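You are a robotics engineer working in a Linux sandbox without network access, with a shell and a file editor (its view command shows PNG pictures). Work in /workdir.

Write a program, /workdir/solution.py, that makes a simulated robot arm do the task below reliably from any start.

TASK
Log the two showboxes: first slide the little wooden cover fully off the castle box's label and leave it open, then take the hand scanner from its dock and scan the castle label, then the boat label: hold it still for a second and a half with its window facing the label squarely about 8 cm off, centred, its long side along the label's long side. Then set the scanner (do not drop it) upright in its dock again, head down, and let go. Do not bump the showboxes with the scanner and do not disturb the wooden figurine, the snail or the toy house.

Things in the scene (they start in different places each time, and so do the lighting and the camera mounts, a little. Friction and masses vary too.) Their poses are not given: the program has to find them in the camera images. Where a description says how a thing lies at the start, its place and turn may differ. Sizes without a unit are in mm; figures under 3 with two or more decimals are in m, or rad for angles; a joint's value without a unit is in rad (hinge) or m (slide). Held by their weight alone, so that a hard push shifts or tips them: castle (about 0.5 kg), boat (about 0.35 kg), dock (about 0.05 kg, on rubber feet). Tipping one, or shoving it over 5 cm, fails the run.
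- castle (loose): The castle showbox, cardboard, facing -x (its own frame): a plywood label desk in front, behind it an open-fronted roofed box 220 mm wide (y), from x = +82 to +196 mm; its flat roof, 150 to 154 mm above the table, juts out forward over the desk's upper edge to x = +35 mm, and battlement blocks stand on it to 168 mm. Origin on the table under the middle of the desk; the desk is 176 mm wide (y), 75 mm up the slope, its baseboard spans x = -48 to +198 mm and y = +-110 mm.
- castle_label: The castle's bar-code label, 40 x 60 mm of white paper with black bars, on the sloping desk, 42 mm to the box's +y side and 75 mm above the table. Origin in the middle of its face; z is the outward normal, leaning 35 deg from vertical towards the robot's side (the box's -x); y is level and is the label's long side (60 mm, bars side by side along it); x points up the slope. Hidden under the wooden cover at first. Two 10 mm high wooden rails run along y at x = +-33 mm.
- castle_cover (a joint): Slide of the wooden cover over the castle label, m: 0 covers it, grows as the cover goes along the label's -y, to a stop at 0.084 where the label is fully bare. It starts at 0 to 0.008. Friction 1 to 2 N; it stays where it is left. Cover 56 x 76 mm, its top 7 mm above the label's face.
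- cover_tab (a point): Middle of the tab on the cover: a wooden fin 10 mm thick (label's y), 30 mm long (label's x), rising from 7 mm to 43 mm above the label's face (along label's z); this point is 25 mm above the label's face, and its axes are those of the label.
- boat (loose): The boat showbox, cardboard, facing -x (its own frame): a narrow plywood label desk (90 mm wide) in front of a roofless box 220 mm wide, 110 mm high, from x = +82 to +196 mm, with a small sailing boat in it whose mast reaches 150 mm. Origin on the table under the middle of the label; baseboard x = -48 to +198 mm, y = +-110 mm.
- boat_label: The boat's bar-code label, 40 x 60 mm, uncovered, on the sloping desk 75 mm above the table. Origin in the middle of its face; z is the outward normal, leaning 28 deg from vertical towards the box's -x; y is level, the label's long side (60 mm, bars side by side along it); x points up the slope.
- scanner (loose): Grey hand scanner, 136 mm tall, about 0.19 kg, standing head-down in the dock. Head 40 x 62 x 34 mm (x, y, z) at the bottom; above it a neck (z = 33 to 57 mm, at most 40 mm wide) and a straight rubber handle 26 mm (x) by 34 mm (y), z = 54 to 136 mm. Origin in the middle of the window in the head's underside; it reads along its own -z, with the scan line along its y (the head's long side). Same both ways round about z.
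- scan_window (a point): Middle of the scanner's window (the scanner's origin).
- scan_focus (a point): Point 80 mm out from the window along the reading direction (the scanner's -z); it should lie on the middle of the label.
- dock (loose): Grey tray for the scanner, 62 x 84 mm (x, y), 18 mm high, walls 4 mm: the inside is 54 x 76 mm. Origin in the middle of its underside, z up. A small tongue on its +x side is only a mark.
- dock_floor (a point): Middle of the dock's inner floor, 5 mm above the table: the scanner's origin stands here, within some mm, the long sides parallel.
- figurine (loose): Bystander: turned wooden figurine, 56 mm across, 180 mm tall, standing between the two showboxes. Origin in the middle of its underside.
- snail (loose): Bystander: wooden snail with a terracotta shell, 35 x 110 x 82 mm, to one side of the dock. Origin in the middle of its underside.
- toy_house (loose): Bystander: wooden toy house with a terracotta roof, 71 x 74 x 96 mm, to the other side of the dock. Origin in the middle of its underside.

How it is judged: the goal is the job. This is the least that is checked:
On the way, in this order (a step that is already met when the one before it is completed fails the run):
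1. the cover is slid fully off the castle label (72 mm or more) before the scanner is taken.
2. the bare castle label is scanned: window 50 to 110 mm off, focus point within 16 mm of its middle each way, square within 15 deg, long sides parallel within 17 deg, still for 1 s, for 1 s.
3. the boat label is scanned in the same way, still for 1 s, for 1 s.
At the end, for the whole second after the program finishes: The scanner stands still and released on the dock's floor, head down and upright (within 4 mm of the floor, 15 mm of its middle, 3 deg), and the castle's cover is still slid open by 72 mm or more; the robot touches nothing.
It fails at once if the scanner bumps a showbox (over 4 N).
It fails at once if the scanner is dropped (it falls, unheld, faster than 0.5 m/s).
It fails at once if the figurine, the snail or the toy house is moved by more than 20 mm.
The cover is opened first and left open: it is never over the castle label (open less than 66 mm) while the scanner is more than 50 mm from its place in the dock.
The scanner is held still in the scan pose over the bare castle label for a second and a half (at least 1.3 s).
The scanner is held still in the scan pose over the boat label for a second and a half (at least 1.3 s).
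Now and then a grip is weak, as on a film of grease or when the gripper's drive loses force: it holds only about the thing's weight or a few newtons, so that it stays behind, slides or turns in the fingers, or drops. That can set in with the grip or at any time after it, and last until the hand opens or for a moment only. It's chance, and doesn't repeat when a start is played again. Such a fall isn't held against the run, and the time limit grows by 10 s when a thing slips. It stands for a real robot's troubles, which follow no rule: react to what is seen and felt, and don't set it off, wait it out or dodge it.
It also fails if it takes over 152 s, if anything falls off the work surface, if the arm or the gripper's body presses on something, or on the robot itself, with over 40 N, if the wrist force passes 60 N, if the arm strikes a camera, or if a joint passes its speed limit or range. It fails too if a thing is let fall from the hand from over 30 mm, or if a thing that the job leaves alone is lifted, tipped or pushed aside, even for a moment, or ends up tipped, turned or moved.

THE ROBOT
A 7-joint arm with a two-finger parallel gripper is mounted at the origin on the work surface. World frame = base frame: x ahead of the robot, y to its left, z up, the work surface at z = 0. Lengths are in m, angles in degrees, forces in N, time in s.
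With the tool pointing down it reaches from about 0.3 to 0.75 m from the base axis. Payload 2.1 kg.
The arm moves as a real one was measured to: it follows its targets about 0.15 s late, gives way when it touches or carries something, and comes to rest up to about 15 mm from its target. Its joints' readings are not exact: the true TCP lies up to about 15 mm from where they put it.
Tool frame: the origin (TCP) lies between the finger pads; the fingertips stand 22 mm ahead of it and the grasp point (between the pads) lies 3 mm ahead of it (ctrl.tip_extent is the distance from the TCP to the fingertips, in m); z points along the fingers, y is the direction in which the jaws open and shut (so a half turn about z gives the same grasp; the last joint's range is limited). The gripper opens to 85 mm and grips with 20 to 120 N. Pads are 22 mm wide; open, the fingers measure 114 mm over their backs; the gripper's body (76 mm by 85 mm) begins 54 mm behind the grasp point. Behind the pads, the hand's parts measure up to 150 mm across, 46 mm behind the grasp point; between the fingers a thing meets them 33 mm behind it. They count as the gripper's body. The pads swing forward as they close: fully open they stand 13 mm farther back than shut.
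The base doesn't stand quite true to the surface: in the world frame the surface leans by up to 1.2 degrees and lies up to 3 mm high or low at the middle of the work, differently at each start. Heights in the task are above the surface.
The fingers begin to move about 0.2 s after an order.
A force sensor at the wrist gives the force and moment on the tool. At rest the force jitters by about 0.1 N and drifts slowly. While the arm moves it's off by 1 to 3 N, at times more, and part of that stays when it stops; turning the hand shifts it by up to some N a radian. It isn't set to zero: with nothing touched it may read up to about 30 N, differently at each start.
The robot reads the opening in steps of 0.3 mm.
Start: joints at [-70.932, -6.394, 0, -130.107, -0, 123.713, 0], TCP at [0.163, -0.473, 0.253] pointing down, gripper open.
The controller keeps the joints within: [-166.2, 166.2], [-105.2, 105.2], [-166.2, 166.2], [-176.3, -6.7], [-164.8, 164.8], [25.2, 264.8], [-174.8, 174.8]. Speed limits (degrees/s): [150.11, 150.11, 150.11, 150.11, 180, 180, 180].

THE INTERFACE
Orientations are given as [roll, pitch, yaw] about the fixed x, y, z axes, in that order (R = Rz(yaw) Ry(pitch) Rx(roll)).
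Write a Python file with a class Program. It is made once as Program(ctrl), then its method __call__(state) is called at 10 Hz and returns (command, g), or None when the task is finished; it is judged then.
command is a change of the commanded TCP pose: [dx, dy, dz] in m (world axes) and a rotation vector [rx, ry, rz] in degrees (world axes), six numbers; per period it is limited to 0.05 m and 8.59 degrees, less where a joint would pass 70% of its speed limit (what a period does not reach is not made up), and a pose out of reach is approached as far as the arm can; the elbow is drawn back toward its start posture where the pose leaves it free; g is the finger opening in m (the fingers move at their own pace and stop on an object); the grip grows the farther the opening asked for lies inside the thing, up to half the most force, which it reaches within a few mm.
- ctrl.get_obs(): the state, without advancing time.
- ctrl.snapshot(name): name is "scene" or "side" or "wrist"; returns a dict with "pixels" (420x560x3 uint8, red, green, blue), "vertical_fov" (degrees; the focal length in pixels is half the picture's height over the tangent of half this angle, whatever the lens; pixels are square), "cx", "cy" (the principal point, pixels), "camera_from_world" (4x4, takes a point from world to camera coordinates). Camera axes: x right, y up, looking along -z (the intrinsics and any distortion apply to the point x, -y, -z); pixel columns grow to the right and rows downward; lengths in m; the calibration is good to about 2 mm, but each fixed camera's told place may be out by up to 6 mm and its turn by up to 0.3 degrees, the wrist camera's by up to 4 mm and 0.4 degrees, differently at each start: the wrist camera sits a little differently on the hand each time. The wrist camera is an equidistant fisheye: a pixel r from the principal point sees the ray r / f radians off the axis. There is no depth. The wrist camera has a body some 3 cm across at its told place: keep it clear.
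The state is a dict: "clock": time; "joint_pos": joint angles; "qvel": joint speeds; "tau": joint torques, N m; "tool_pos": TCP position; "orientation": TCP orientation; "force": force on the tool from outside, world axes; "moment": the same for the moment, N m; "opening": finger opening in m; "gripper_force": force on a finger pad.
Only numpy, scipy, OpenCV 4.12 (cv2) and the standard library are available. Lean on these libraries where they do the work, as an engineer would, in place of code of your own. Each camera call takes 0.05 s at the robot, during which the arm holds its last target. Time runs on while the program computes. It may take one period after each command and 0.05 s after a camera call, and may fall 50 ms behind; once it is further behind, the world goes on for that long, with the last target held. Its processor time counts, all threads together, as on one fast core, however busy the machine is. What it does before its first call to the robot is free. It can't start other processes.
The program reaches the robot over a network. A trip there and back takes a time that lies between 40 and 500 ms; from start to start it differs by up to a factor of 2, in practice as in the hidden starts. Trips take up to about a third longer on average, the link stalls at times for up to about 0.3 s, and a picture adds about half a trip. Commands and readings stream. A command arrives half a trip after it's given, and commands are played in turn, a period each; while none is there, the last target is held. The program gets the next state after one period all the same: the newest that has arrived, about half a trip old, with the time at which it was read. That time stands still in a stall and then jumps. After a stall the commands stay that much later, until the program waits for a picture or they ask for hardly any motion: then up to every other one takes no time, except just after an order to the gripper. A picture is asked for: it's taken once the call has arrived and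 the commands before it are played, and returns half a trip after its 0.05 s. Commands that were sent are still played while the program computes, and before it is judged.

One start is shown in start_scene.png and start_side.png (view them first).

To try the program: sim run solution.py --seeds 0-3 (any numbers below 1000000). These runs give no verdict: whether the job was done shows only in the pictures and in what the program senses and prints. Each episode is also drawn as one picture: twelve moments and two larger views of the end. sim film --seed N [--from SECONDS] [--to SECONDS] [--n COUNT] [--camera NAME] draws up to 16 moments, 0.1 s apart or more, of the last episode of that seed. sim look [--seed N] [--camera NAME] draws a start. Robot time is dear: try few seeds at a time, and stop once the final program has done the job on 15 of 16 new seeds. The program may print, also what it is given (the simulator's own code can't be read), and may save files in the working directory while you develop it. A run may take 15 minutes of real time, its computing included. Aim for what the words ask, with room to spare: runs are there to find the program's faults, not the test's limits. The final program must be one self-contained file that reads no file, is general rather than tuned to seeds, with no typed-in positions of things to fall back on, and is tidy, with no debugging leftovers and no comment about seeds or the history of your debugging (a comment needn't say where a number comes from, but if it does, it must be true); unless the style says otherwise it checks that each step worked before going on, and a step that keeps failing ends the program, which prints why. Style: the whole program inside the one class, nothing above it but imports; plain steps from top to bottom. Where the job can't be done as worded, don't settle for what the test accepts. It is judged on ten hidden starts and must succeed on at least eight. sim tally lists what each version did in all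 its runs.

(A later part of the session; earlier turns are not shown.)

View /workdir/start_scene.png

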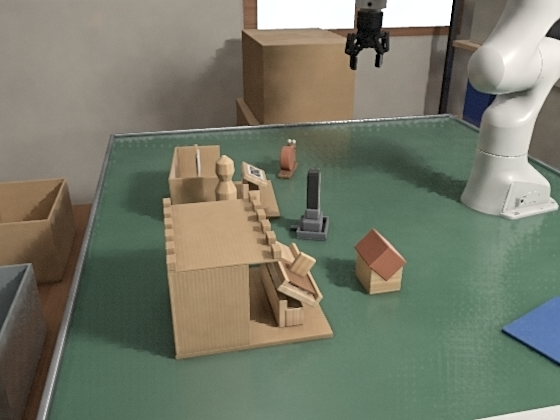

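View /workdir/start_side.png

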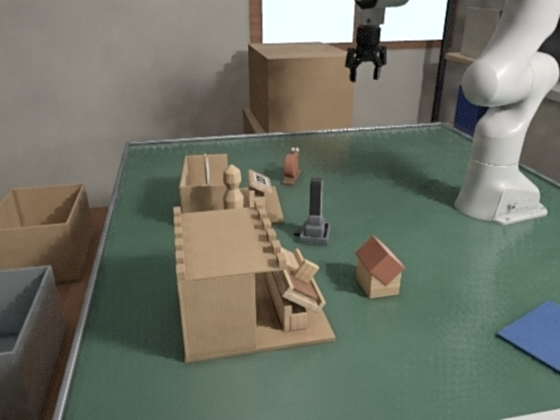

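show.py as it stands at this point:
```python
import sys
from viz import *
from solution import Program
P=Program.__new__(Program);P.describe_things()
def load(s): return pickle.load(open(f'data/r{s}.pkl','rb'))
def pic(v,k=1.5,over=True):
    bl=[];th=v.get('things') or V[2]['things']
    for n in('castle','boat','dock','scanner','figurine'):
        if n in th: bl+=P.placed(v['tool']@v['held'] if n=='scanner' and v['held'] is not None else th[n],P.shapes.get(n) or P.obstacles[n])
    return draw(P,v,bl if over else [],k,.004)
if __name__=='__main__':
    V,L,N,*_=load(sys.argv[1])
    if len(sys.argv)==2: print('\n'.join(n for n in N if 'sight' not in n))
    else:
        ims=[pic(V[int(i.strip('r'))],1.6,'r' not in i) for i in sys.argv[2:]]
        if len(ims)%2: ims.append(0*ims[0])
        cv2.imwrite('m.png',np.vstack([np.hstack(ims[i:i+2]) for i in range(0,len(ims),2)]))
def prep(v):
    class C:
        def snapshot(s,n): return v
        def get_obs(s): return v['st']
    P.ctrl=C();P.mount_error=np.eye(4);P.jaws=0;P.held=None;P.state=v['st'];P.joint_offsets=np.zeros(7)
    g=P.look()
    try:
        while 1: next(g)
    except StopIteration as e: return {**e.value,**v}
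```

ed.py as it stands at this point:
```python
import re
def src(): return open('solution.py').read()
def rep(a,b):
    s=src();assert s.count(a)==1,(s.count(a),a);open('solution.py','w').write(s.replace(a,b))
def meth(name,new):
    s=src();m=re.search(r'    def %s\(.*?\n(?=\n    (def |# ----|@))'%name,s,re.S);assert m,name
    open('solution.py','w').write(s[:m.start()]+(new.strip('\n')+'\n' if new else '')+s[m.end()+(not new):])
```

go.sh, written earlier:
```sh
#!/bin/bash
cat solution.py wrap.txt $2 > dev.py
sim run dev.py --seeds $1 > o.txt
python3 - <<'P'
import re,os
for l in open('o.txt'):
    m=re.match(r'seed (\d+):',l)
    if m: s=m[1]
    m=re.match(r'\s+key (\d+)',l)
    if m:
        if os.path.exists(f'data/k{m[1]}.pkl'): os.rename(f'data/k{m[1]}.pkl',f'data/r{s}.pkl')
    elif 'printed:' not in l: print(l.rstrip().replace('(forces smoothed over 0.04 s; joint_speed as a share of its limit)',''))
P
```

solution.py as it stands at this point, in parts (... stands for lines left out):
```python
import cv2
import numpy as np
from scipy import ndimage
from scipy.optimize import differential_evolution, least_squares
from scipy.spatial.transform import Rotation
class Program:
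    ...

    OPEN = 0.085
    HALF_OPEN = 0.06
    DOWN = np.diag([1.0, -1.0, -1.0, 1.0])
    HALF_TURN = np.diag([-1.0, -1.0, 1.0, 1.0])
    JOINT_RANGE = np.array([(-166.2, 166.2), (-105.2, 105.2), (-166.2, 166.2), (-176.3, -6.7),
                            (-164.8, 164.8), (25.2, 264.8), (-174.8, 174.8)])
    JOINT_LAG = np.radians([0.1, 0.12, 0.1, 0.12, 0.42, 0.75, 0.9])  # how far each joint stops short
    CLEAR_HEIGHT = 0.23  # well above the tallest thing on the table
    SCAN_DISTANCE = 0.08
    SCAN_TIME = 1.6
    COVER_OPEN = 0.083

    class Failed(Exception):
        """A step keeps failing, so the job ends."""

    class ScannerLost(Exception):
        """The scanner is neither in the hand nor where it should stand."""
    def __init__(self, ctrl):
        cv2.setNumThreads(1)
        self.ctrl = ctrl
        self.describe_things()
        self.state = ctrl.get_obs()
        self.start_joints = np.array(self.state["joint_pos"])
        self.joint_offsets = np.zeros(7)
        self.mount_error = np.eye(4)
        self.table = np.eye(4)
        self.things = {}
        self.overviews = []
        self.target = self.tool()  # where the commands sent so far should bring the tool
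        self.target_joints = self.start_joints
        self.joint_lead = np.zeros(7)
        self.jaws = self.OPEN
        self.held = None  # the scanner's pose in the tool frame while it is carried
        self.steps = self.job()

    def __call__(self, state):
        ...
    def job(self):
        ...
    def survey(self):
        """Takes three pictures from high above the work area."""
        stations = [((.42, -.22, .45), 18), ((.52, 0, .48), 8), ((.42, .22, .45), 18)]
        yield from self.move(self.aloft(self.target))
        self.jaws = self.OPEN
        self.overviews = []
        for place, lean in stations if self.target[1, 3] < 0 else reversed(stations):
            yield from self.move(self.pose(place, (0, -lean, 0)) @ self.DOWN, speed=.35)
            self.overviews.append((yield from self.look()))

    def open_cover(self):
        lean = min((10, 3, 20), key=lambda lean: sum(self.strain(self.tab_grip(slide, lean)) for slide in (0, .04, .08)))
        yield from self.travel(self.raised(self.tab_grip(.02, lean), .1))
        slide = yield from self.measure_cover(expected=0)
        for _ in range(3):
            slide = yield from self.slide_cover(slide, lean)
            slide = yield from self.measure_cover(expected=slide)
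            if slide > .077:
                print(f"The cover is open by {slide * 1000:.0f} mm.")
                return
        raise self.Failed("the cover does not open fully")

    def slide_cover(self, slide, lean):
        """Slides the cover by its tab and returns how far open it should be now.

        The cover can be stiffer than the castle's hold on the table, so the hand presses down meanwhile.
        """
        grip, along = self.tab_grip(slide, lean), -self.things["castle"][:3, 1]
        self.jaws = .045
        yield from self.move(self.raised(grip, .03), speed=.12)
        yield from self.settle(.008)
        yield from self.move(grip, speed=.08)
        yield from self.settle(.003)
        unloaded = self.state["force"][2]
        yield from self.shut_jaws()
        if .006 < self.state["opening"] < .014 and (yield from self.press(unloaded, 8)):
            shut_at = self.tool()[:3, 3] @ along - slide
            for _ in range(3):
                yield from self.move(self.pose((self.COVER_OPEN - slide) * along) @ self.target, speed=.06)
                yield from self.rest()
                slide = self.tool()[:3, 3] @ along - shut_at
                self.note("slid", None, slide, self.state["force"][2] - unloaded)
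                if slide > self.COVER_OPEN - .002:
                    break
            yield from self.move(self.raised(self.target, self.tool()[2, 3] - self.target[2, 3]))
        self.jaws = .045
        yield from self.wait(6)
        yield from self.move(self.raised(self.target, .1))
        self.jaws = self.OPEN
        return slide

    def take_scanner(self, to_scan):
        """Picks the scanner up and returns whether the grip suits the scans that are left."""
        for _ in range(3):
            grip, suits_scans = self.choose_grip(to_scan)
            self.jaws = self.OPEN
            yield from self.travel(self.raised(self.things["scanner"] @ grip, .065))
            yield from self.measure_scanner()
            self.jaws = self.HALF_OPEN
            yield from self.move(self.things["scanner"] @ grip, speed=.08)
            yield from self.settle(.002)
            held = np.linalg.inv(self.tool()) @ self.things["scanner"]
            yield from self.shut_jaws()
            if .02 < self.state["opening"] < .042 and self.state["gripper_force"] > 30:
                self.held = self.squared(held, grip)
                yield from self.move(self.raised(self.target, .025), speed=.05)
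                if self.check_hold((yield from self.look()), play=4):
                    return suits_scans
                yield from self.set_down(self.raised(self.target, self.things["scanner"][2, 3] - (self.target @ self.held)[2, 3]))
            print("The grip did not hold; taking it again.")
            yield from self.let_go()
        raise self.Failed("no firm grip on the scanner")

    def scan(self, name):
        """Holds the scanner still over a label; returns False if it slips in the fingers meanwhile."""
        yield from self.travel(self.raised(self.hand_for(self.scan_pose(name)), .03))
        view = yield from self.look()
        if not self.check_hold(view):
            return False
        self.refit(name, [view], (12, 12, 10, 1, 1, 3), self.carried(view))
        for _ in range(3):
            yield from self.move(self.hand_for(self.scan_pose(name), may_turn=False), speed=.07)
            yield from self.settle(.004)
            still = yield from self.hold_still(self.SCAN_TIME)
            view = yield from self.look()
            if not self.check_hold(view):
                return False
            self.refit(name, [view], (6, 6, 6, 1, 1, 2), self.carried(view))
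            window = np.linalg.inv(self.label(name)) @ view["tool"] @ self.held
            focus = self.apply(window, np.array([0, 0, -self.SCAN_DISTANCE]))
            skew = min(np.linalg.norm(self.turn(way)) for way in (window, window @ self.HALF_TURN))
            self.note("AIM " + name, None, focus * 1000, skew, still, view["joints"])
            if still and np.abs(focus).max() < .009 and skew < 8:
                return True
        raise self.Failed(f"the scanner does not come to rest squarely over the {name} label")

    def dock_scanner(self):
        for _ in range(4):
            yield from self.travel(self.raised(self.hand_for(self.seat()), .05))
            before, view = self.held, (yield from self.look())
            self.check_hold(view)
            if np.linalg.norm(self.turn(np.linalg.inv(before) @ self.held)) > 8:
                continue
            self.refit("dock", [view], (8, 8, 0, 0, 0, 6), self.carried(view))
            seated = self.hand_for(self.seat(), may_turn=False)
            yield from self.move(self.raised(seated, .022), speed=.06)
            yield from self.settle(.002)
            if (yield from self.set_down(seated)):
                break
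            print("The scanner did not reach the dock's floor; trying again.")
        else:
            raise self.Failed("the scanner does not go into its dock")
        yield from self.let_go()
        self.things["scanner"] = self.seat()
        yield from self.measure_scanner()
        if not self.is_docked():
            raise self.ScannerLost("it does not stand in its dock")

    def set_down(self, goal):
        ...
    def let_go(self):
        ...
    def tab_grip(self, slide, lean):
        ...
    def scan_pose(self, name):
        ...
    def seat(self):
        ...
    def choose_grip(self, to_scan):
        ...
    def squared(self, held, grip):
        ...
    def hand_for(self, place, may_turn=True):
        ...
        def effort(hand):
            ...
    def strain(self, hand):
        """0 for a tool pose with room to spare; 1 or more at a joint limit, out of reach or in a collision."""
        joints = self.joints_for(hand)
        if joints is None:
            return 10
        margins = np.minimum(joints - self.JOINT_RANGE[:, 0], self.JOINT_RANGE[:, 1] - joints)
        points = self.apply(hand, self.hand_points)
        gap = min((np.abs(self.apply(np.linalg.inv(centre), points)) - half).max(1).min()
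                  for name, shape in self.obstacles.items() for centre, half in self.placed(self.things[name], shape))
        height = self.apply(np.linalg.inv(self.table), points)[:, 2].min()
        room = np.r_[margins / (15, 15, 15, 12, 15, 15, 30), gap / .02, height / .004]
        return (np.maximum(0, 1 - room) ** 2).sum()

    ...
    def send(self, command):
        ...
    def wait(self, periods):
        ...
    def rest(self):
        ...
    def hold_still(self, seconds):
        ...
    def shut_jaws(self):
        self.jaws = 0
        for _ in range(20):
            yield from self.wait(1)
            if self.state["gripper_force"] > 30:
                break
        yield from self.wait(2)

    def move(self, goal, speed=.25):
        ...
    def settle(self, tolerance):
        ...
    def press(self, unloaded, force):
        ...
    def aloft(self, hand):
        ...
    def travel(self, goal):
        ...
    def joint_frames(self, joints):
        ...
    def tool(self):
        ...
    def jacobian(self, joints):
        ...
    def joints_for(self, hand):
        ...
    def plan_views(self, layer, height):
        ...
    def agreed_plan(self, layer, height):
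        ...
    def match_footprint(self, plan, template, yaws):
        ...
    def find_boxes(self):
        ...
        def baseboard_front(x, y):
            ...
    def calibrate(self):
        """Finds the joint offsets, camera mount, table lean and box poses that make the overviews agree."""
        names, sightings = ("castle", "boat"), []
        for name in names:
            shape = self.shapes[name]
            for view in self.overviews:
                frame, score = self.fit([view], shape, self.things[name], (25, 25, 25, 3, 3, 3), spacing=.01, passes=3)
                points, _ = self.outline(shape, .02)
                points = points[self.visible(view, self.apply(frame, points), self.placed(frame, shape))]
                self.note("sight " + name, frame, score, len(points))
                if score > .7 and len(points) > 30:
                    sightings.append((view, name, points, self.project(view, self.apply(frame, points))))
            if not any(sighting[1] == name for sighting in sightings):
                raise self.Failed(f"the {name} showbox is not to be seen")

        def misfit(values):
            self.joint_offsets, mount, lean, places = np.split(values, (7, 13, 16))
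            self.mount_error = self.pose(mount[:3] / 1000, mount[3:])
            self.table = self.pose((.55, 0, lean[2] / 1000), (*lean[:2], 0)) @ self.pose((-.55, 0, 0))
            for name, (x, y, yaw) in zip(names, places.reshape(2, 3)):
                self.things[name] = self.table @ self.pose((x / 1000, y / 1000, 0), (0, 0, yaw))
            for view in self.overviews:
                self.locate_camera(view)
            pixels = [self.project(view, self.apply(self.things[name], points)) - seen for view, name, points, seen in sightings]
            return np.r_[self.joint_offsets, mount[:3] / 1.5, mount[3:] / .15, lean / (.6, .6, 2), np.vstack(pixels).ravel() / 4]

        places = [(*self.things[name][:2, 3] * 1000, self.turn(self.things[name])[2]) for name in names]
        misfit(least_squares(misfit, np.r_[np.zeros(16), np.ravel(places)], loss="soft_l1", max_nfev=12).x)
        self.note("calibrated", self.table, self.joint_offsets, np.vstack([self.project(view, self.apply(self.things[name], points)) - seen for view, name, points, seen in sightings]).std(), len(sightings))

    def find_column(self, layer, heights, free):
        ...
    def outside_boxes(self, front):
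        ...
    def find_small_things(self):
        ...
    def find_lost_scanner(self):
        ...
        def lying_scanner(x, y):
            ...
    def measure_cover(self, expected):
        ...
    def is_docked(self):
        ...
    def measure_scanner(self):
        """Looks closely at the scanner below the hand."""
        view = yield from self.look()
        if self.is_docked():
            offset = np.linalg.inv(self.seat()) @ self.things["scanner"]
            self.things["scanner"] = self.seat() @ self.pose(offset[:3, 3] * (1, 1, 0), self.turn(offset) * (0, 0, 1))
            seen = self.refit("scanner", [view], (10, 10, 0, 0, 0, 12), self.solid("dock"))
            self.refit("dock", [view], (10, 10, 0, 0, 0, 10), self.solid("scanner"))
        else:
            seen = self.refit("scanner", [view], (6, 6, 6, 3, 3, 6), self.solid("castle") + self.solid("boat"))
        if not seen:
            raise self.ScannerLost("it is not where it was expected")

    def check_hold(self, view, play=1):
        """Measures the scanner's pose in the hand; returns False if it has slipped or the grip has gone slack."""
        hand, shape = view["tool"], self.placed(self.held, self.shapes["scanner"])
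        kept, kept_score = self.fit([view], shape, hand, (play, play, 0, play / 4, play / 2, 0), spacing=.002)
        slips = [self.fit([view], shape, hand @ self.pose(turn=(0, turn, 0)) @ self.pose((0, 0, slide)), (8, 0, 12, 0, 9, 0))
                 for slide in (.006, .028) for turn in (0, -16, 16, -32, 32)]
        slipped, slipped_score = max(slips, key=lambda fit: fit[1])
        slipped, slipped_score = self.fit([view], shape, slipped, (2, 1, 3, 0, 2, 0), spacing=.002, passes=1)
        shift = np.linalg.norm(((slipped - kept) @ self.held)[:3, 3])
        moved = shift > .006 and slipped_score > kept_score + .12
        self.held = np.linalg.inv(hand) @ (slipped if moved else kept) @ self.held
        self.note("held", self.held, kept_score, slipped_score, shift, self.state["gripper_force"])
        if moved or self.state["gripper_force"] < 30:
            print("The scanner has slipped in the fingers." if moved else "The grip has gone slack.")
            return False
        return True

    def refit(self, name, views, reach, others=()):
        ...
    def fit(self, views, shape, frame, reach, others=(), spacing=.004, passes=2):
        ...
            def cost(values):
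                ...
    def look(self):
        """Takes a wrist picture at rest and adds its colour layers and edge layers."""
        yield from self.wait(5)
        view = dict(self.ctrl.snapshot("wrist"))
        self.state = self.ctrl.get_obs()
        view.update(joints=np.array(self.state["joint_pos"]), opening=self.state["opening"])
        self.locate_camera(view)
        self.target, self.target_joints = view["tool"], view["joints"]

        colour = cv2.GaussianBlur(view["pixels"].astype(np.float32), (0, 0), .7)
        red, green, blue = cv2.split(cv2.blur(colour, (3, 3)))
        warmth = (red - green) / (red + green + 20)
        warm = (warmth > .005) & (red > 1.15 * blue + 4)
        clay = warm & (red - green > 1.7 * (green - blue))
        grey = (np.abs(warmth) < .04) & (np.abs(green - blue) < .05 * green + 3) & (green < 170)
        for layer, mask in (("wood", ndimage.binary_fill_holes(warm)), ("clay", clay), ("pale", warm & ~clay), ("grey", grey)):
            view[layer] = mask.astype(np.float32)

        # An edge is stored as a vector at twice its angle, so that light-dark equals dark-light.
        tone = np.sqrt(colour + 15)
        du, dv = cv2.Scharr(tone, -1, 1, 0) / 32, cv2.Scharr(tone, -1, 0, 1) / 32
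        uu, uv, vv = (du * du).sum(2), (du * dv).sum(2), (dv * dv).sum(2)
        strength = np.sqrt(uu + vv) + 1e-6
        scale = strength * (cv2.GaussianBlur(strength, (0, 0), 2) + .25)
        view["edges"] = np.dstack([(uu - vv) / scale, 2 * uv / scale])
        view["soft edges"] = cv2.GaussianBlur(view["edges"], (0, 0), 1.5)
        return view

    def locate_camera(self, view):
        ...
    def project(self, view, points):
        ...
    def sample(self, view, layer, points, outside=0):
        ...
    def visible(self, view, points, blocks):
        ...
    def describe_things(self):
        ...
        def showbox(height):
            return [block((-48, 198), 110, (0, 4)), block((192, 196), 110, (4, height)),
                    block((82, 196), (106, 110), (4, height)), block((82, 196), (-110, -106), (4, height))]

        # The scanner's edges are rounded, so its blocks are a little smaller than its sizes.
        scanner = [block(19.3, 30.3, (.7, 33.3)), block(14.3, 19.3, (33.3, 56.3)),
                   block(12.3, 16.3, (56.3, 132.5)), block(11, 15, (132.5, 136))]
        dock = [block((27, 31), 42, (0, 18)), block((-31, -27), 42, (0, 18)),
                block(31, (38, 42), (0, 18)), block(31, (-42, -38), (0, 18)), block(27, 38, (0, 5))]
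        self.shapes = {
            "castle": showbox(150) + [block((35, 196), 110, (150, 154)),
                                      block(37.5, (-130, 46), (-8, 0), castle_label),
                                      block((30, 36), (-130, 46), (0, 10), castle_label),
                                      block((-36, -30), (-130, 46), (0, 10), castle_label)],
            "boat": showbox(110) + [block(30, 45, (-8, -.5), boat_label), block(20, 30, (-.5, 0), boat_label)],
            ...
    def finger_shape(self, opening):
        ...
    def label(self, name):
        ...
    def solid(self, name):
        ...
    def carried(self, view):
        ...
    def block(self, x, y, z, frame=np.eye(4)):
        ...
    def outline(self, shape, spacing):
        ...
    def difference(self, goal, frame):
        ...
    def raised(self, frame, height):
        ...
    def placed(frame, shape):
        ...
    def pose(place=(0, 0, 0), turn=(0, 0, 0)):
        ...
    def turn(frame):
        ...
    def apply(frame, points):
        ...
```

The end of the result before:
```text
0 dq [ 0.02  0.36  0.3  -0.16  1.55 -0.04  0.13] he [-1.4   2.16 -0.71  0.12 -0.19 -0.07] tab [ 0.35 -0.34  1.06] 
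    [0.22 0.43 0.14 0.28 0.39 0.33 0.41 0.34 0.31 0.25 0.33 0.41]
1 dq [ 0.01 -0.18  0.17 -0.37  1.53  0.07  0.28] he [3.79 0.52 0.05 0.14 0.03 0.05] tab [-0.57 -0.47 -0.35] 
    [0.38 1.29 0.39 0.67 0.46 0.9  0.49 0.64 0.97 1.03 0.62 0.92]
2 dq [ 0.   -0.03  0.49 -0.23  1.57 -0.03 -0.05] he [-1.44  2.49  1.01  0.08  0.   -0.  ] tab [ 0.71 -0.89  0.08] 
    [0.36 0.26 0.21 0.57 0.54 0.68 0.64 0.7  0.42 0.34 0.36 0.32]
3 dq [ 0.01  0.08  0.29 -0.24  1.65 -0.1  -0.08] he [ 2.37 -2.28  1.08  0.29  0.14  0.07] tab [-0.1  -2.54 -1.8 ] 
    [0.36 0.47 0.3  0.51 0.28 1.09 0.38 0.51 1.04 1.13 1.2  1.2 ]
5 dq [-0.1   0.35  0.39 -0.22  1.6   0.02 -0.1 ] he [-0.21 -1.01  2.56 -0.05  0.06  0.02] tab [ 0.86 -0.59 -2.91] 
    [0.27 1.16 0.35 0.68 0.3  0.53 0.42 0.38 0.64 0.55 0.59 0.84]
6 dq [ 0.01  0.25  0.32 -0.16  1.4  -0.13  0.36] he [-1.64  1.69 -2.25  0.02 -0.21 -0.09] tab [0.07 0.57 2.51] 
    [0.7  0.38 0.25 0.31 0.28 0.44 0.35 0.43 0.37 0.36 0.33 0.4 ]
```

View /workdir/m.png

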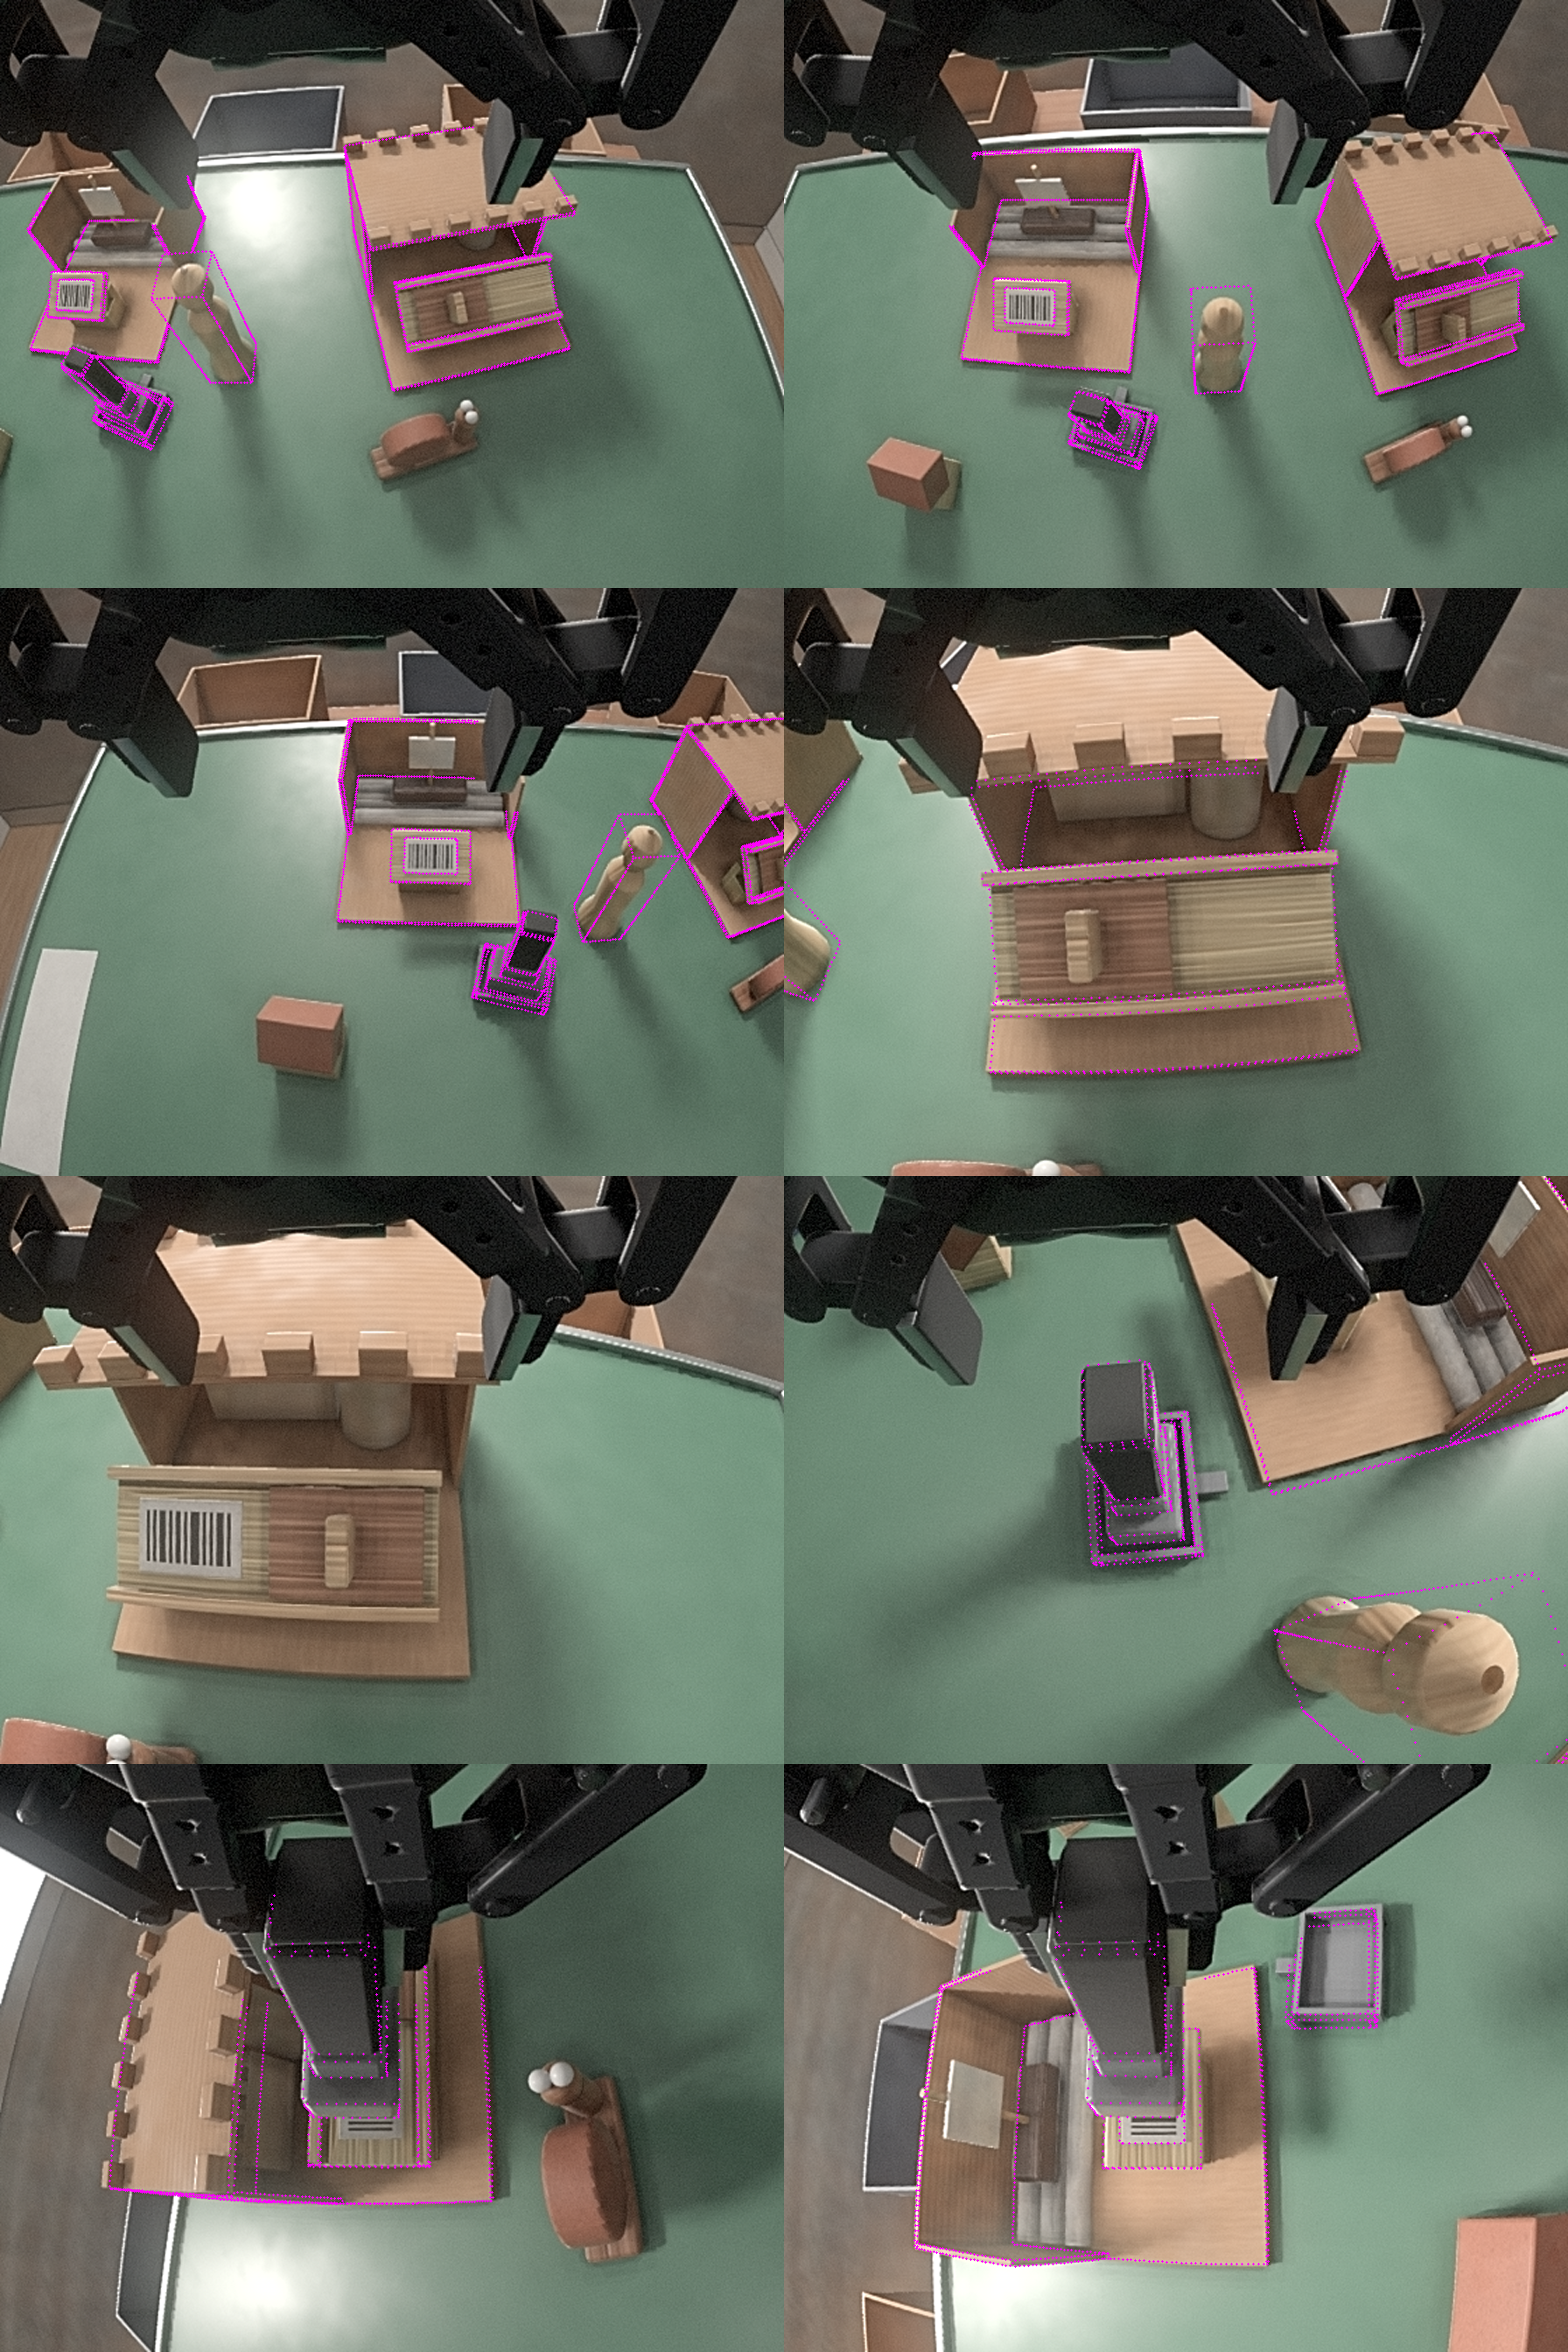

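```bash
cd /workdir; cat > t9.py <<'E'
from show import *
from multiprocessing import Pool
b=P.block;D=[]
for s in (0,1,2,3,5,6):
    V,L,N,dq,tab=load(s);V=[prep(v) for v in V]
    for i,v in enumerate(V):
        for n in('castle','boat'):
            if i==1 or i>2 and i%2==0 and any(f'#{i} refit {n}' in x for x in N): D.append((v,n,(v['things'] if i>2 else V[2]['things'])[n],s))
    S=V[2]['things']['scanner']
    print(s,[[v['pixels'][int(u[1])-1:int(u[1])+2,int(u[0])-1:int(u[0])+2].mean((0,1)).astype(int).tolist() for u in P.project(v,P.apply(S,np.array([[-.02,0,.025],[0,0,.07],[0,0,.135]])))] for v in V[:3]])
base=dict(tb=4,tw=4,td=8,rw=3,bl=30,gap=.5,r0=0,rs=110)
def shapes(tb,tw,td,rw,bl,gap,r0,rs):
    cl,bl_=P.labels['castle'],P.labels['boat']
    sb=lambda h:[b((-48,198),110,(0,tb)),b((196-tw,196),110,(tb,h)),b((82,196),(110-tw,110),(tb,h)),b((82,196),(-110,tw-110),(tb,h))]
    return dict(castle=sb(150)+[b((35,196),rs,(150,154)),b(37.5,(-130,46),(-td,-gap),cl),b((33-rw,33+rw),(-130,46),(-gap,10+r0),cl),b((-33-rw,rw-33),(-130,46),(-gap,10+r0),cl)],boat=sb(110)+[b(bl,45,(-td,-gap),bl_),b(20,30,(-gap,0),bl_)])
def ev(kv):
    sh=shapes(**{**base,**kv});r=[(n,*P.fit([v],sh[n],T,(5,5,6,1.5,3,1),spacing=.008),s) for v,n,T,s in D]
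    return kv,[round(np.mean([x[2] for x in r if x[0]==n]),3) for n in('castle','boat')],np.array([np.mean([fmt(x[1])[4] for x in r if x[3]==s]) for s in(0,1,2,3,5,6)])
for r in Pool(4).map(ev,[{}]+[{k:x} for k,xs in dict(tb=(2,3,5,6),tw=(3,5),td=(5,6,10),rw=(2,2.5,4),bl=(28,29,31,32),gap=(1,2),r0=(-1,1),rs=(112,114)).items() for x in xs]): print(*r)
E
OMP_NUM_THREADS=1 python3 t9.py
```

```text
0 [[[62, 64, 61], [19, 19, 17], [-9223372036854775808, -9223372036854775808, -9223372036854775808]], [[74, 76, 73], [28, 27, 24], [103, 102, 98]], [[80, 81, 79], [73, 72, 69], [72, 71, 69]]]
1 [[[59, 64, 60], [42, 44, 37], [92, 91, 85]], [[53, 57, 53], [53, 56, 50], [91, 91, 86]], [[54, 57, 54], [29, 31, 27], [83, 81, 78]]]
2 [[[74, 73, 70], [30, 29, 27], [95, 93, 90]], [[84, 84, 81], [57, 57, 54], [75, 74, 72]], [[57, 58, 55], [42, 41, 39], [75, 73, 71]]]
3 [[[83, 83, 81], [16, 18, 15], [93, 91, 88]], [[105, 104, 103], [81, 79, 77], [80, 78, 76]], [[64, 63, 62], [55, 55, 52], [63, 62, 59]]]
5 [[[75, 75, 71], [22, 21, 19], [186, 184, 178]], [[82, 83, 79], [34, 34, 31], [88, 87, 83]], [[57, 59, 55], [19, 19, 17], [68, 66, 63]]]
6 [[[166, 165, 163], [15, 15, 13], [82, 80, 77]], [[137, 137, 136], [93, 91, 88], [82, 80, 77]], [[120, 121, 120], [49, 48, 46], [62, 60, 57]]]
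{} [np.float64(0.899), np.float64(0.919)] [-0.2 -0.6 -1.3 -2.9 -0.7  0.4]
{'tb': 2} [np.float64(0.903), np.float64(0.91)] [-0.3 -0.7 -1.5 -3.  -1.6  0.4]
{'tb': 3} [np.float64(0.901), np.float64(0.916)] [-0.2 -0.6 -1.4 -3.  -1.3  0.4]
{'tb': 5} [np.float64(0.897), np.float64(0.913)] [-0.1 -0.3 -1.2 -2.8 -0.4  0.5]
{'tb': 6} [np.float64(0.897), np.float64(0.914)] [-0.1 -0.1 -0.9 -2.4 -0.1  0.5]
{'tw': 3} [np.float64(0.895), np.float64(0.923)] [-0.3 -0.4 -1.2 -3.  -1.   0.5]
{'tw': 5} [np.float64(0.897), np.float64(0.91)] [-0.2 -0.2 -1.4 -2.8 -1.   0.4]
{'td': 5} [np.float64(0.897), np.float64(0.921)] [-0.2 -0.4 -1.3 -2.9 -0.7  0.4]
{'td': 6} [np.float64(0.898), np.float64(0.921)] [-0.3 -0.4 -1.3 -2.9 -0.7  0.4]
{'td': 10} [np.float64(0.902), np.float64(0.917)] [-0.2 -0.6 -1.3 -2.9 -0.7  0.4]
{'rw': 2} [np.float64(0.821), np.float64(0.919)] [-0.7 -0.6 -1.6 -3.2 -1.   0.2]
{'rw': 2.5} [np.float64(0.847), np.float64(0.919)] [-0.1 -0.7 -1.3 -3.  -0.7  0.5]
{'rw': 4} [np.float64(0.911), np.float64(0.919)] [-0.3 -0.5 -1.2 -2.9 -0.8  0.5]
{'bl': 28} [np.float64(0.899), np.float64(0.887)] [-0.2 -0.3 -0.9 -2.7 -1.2  0.6]
{'bl': 29} [np.float64(0.899), np.float64(0.913)] [-0.2 -0.5 -1.2 -2.9 -0.8  0.5]
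{'bl': 31} [np.float64(0.899), np.float64(0.901)] [-0.3 -0.6 -1.4 -2.8 -0.6  0.4]
{'bl': 32} [np.float64(0.899), np.float64(0.878)] [-0.3 -0.6 -1.6 -2.6 -0.7  0.3]
{'gap': 1} [np.float64(0.901), np.float64(0.927)] [-0.3 -0.5 -1.3 -2.9 -0.9  0.4]
{'gap': 2} [np.float64(0.896), np.float64(0.928)] [-0.2 -0.5 -1.3 -3.  -0.9  0.4]
{'r0': -1} [np.float64(0.897), np.float64(0.919)] [-0.2 -0.7 -1.4 -3.  -0.8  0.4]
{'r0': 1} [np.float64(0.899), np.float64(0.919)] [-0.1 -0.6 -1.2 -2.9 -0.9  0.4]
{'rs': 112} [np.float64(0.888), np.float64(0.919)] [ 0.1 -0.6 -1.2 -3.  -1.1  0.7]
{'rs': 114} [np.float64(0.876), np.float64(0.919)] [ 0.1 -0.1 -1.  -3.  -1.1  0.7]
/workdir/t9.py:10: RuntimeWarning: Mean of empty slice.
  print(s,[[v['pixels'][int(u[1])-1:int(u[1])+2,int(u[0])-1:int(u[0])+2].mean((0,1)).astype(int).tolist() for u in P.project(v,P.apply(S,np.array([[-.02,0,.025],[0,0,.07],[0,0,.135]])))] for v in V[:3]])
numpy/_core/_methods.py:136: RuntimeWarning: invalid value encountered in divide
  ret = um.true_divide(
/workdir/t9.py:10: RuntimeWarning: invalid value encountered in cast
  print(s,[[v['pixels'][int(u[1])-1:int(u[1])+2,int(u[0])-1:int(u[0])+2].mean((0,1)).astype(int).tolist() for u in P.project(v,P.apply(S,np.array([[-.02,0,.025],[0,0,.07],[0,0,.135]])))] for v in V[:3]])
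```

```bash
cd /workdir; python3 - <<'E'
from ed import *
rep("np.radians([0.1, 0.12, 0.1, 0.12, 0.42, 0.75, 0.9])  # how far each joint stops short","np.radians([0.03, 0.06, 0, 0.07, 0.36, 0.65, 0.8])  # how far each joint stops short\n    USUAL_OFFSETS = np.array([0, 0.15, 0.3, -0.2, 1.55, 0, 0.1])  # true angle less reading, refined at each start")
rep("    COVER_OPEN = 0.083\n","    COVER_OPEN = 0.083\n    FIRM_GRIP = 45  # newtons on a pad\n")
s=src().replace('self.state["gripper_force"] > 30','self.state["gripper_force"] > self.FIRM_GRIP').replace('self.state["gripper_force"] < 30','self.state["gripper_force"] < self.FIRM_GRIP');open('solution.py','w').write(s)
rep("self.joint_offsets = np.zeros(7)","self.joint_offsets = self.USUAL_OFFSETS")
rep("self.joint_offsets, mount, lean, places = np.split(values, (7, 13, 16))","offsets, mount, lean, places = np.split(values, (7, 13, 16))\n            self.joint_offsets = self.USUAL_OFFSETS + offsets")
rep("np.r_[self.joint_offsets, mount[:3] / 1.5, mount[3:] / .15,","np.r_[offsets / .25, mount[:3] / 2, mount[3:] / .15,")
rep('loss="soft_l1", max_nfev=12)','loss="soft_l1", x_scale="jac", max_nfev=12)')
rep("((.52, 0, .48), 8)","((.48, 0, .5), 9)")
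rep("grey = (np.abs(warmth) < .04) & (np.abs(green - blue) < .05 * green + 3) & (green < 170)","grey = (warmth > -.08) & (warmth < .04) & (np.abs(green - blue) < .1 * green + 5) & (green < 190)")
rep("block((-48, 198), 110, (0, 4)), block((192, 196), 110, (4, height)),\n                    block((82, 196), (106, 110), (4, height)), block((82, 196), (-110, -106), (4, height))]","block((-48, 198), 110, (0, 5)), block((192, 196), 110, (5, height)),\n                    block((82, 196), (106, 110), (5, height)), block((82, 196), (-110, -106), (5, height))]")
rep("(-8, 0), castle_label","(-10, -1), castle_label")
rep("block((30, 36), (-130, 46), (0, 10)","block((29, 37), (-130, 46), (-1, 10)")
rep("block((-36, -30), (-130, 46), (0, 10)","block((-37, -29), (-130, 46), (-1, 10)")
rep("(-8, -.5), boat_label), block(20, 30, (-.5, 0)","(-8, -1), boat_label), block(20, 30, (-1, 0)")
rep('''        gap = min((np.abs(self.apply(np.linalg.inv(centre), points)) - half).max(1).min()
                  for name, shape in self.obstacles.items() for centre, half in self.placed(self.things[name], shape))
''','''        gaps = np.array([(np.abs(self.apply(np.linalg.inv(centre), points)) - half).max(1).min()
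                         for name, shape in self.obstacles.items() for centre, half in self.placed(self.things[name], shape)])
''')
rep("gap / .02, height","gaps / .02, height")
rep('''key=lambda lean: sum(self.strain(self.tab_grip(slide, lean)) for slide in (0, .04, .08)))''','''key=lambda lean: max(.1, *(self.strain(self.tab_grip(slide, lean)) for slide in (0, .04, .08))))
        self.note("lean", None, lean, [[round(float(self.strain(self.tab_grip(slide, l))), 2) for slide in (0, .04, .08)] for l in (10, 3, 20)])''')
rep("self.refit(name, [view], (12, 12, 10, 1, 1, 3), self.carried(view))","self.refit(name, [view], (18, 18, 10, 1, 2, 3), self.carried(view))")
rep("(8, 8, 0, 0, 0, 6), self.carried(view))","(13, 13, 0, 0, 0, 8), self.carried(view))")
rep("(10, 10, 0, 0, 0, 12)","(14, 14, 0, 0, 0, 14)")
rep("(10, 10, 0, 0, 0, 10)","(14, 14, 0, 0, 0, 14)")
s=src().replace("self.settle(.002)","self.settle(.0025)");open('solution.py','w').write(s)
rep("self.move(self.pose((self.COVER_OPEN - slide) * along)","self.move(self.pose((self.COVER_OPEN - slide) * along)")
rep("COVER_OPEN = 0.083","COVER_OPEN = 0.084")
rep("if slide > self.COVER_OPEN - .002:","if slide > self.COVER_OPEN - .004:")
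E
cat > drop.txt <<'E'
Base2=Program
class Program(Base2):
    n=0
    def __call__(s,st):
        r=Base2.__call__(s,st)
        if s.held is not None or s.n: s.n+=1
        if r is not None and WHEN<=s.n<WHEN+LONG: return r[0],GAP
        return r
E
(echo "WHEN,LONG,GAP=112,5,.04"; cat drop.txt) > d1.txt; ./go.sh 7-8 d1.txt; for s in 7 8; do python3 show.py $s | grep -vE "press"; done
```

```text
seed 7: stopped at 128.93 s: the arm or the gripper's body pressed on something with over 40 N (gripper body/arm wrist3 on toy_house_c1) (128.93 s, 8.31 s of it while the program computed)
  peaks : {'wrist_N': 38.8, 'joint_speed': 0.44}
    The cover is open by 84 mm.
    Scanned the castle label.
    Looking for the scanner: it slipped out of the fingers
    The scanner has slipped in the fingers.
    The scanner did not reach the dock's floor; trying again.
    The scanner did not reach the dock's floor; trying again.
    The scanner did not reach the dock's floor; trying again.
seed 8: ran (64.95 s, 5.91 s of it while the program computed)
  peaks : {'wrist_N': 11.95, 'joint_speed': 0.3}
    The cover is open by 79 mm.
    The grip has gone slack.
    Looking for the scanner: it slipped out of the fingers
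    Stopped: the scanner is not to be seen
seed 7 drawn, picture: /workdir/pics/film_19_7.png
seed 8 drawn, picture: /workdir/pics/film_19_8.png
2 run
8.5 #2 box [632. 288.   0.   0.   0.   8.] [1.11, 0.5]
8.5 #2 box [ 700. -112.    0.    0.    0.   -4.] [0.53, 0.94]
8.5 #2 calibrated [  0.1   0.  -10.5   0.1  -1.   -0. ] [-0.   0.1  0.4 -0.1  1.5 -0.  -0. ] 0.268 6.0
8.5 #2 dock [ 568.  -156.    -0.7    0.1   -1.    -0. ] 0.566
8.5 #2 toy [ 456.  -344.    -3.2    0.1   -1.    -0. ] 0.551
8.5 #2 other toy [424.  304.   -2.1   0.1  -1.   -0. ] 0.539
8.5 #2 figurine [588.   28.    0.1   0.1  -1.   -0. ] 0.621
8.5 #2 dock [ 573.3 -157.7    1.7    0.6   -0.9  -25.4] [0.22, 0.57, 0.58, 0.35, 0.19, 0.23]
8.5 #2 lean  10.0 [[0.0, 0.0, 0.0], [0.0, 0.0, 0.0], [0.0, 0.0, 0.0]]
14.2 #3 refit castle [-1.7  0.2  1.6  0.3  0.1  0.3] 0.993
14.2 #3 cover  0.003 [0.62, 0.41, 0.13, 0.32, 0.4, 0.37, 0.06, 0.15, 0.15]
16.2 #3 settle [-0.1  2.5 -2.3 -0.5  0.2 -0.4]
17.9 #3 settle [-0.5  0.5 -0.5 -0.1  0.   0.7]
23.6 #3 slid  0.08 10.725
26.8 #4 refit castle [ 2.9 -2.3 -0.8 -0.3  0.4 -0.4] 1.047
26.8 #4 cover  0.079 [0.19, 0.09, 0.09, 0.27, 0.28, 0.26, 0.21, 0.53, 0.54]
26.8 #4 grip  0.0 90.0 0.0 0.0 0.0 0.0
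32.3 #5 refit scanner [-0.9  3.2  0.   0.   0.   2. ] 0.649
32.3 #5 refit dock [-0.5 -1.4  0.   0.   0.   3.6] 1.008
34.6 #5 settle [-0.  -1.  -2.1 -0.   0.2  0.5]
38.1 #6 held [ -4.6   0.5 116.  177.7  -0.5  90. ] 0.756 0.725 0.003 58.609
45.4 #7 held [ -4.6  -0.2 116.  178.1  -0.7  90. ] 0.879 0.868 0.0 58.678
45.4 #7 refit castle [-0.9  2.8 -1.  -0.1 -0.  -0.1] 0.955
47.8 #7 settle [-1.9  0.2 -3.  -0.4 -0.3  0.1]
50.7 #8 held [ -5.    1.4 116.  178.5  -0.4  90. ] 0.264 0.355 0.081 0.0
61.1 #11 refit castle [ 2.9 -1.  -0.4  0.   0.  -0.5] 0.915
61.1 #11 refit boat [ 0.6  0.6 -0.8  0.   0.   0. ] 0.963
61.1 #11 FOUND [ 563.7 -218.    -1.1  -49.1   57.    36.9] [0.22, 0.22, 0.26, 0.24, 0.19, 0.17, 0.3, 0.22, 0.24, 0.26, 0.15]
Traceback (most recent call last):
  File "/workdir/show.py", line 12, in <module>
    V,L,N,*_=load(sys.argv[1])
             ~~~~^^^^^^^^^^^^^
  File "/workdir/show.py", line 5, in load
    def load(s): return pickle.load(open(f'data/r{s}.pkl','rb'))
                                    ~~~~^^^^^^^^^^^^^^^^^^^^^^^
FileNotFoundError: [Errno 2] No such file or directory: 'data/r7.pkl'
```

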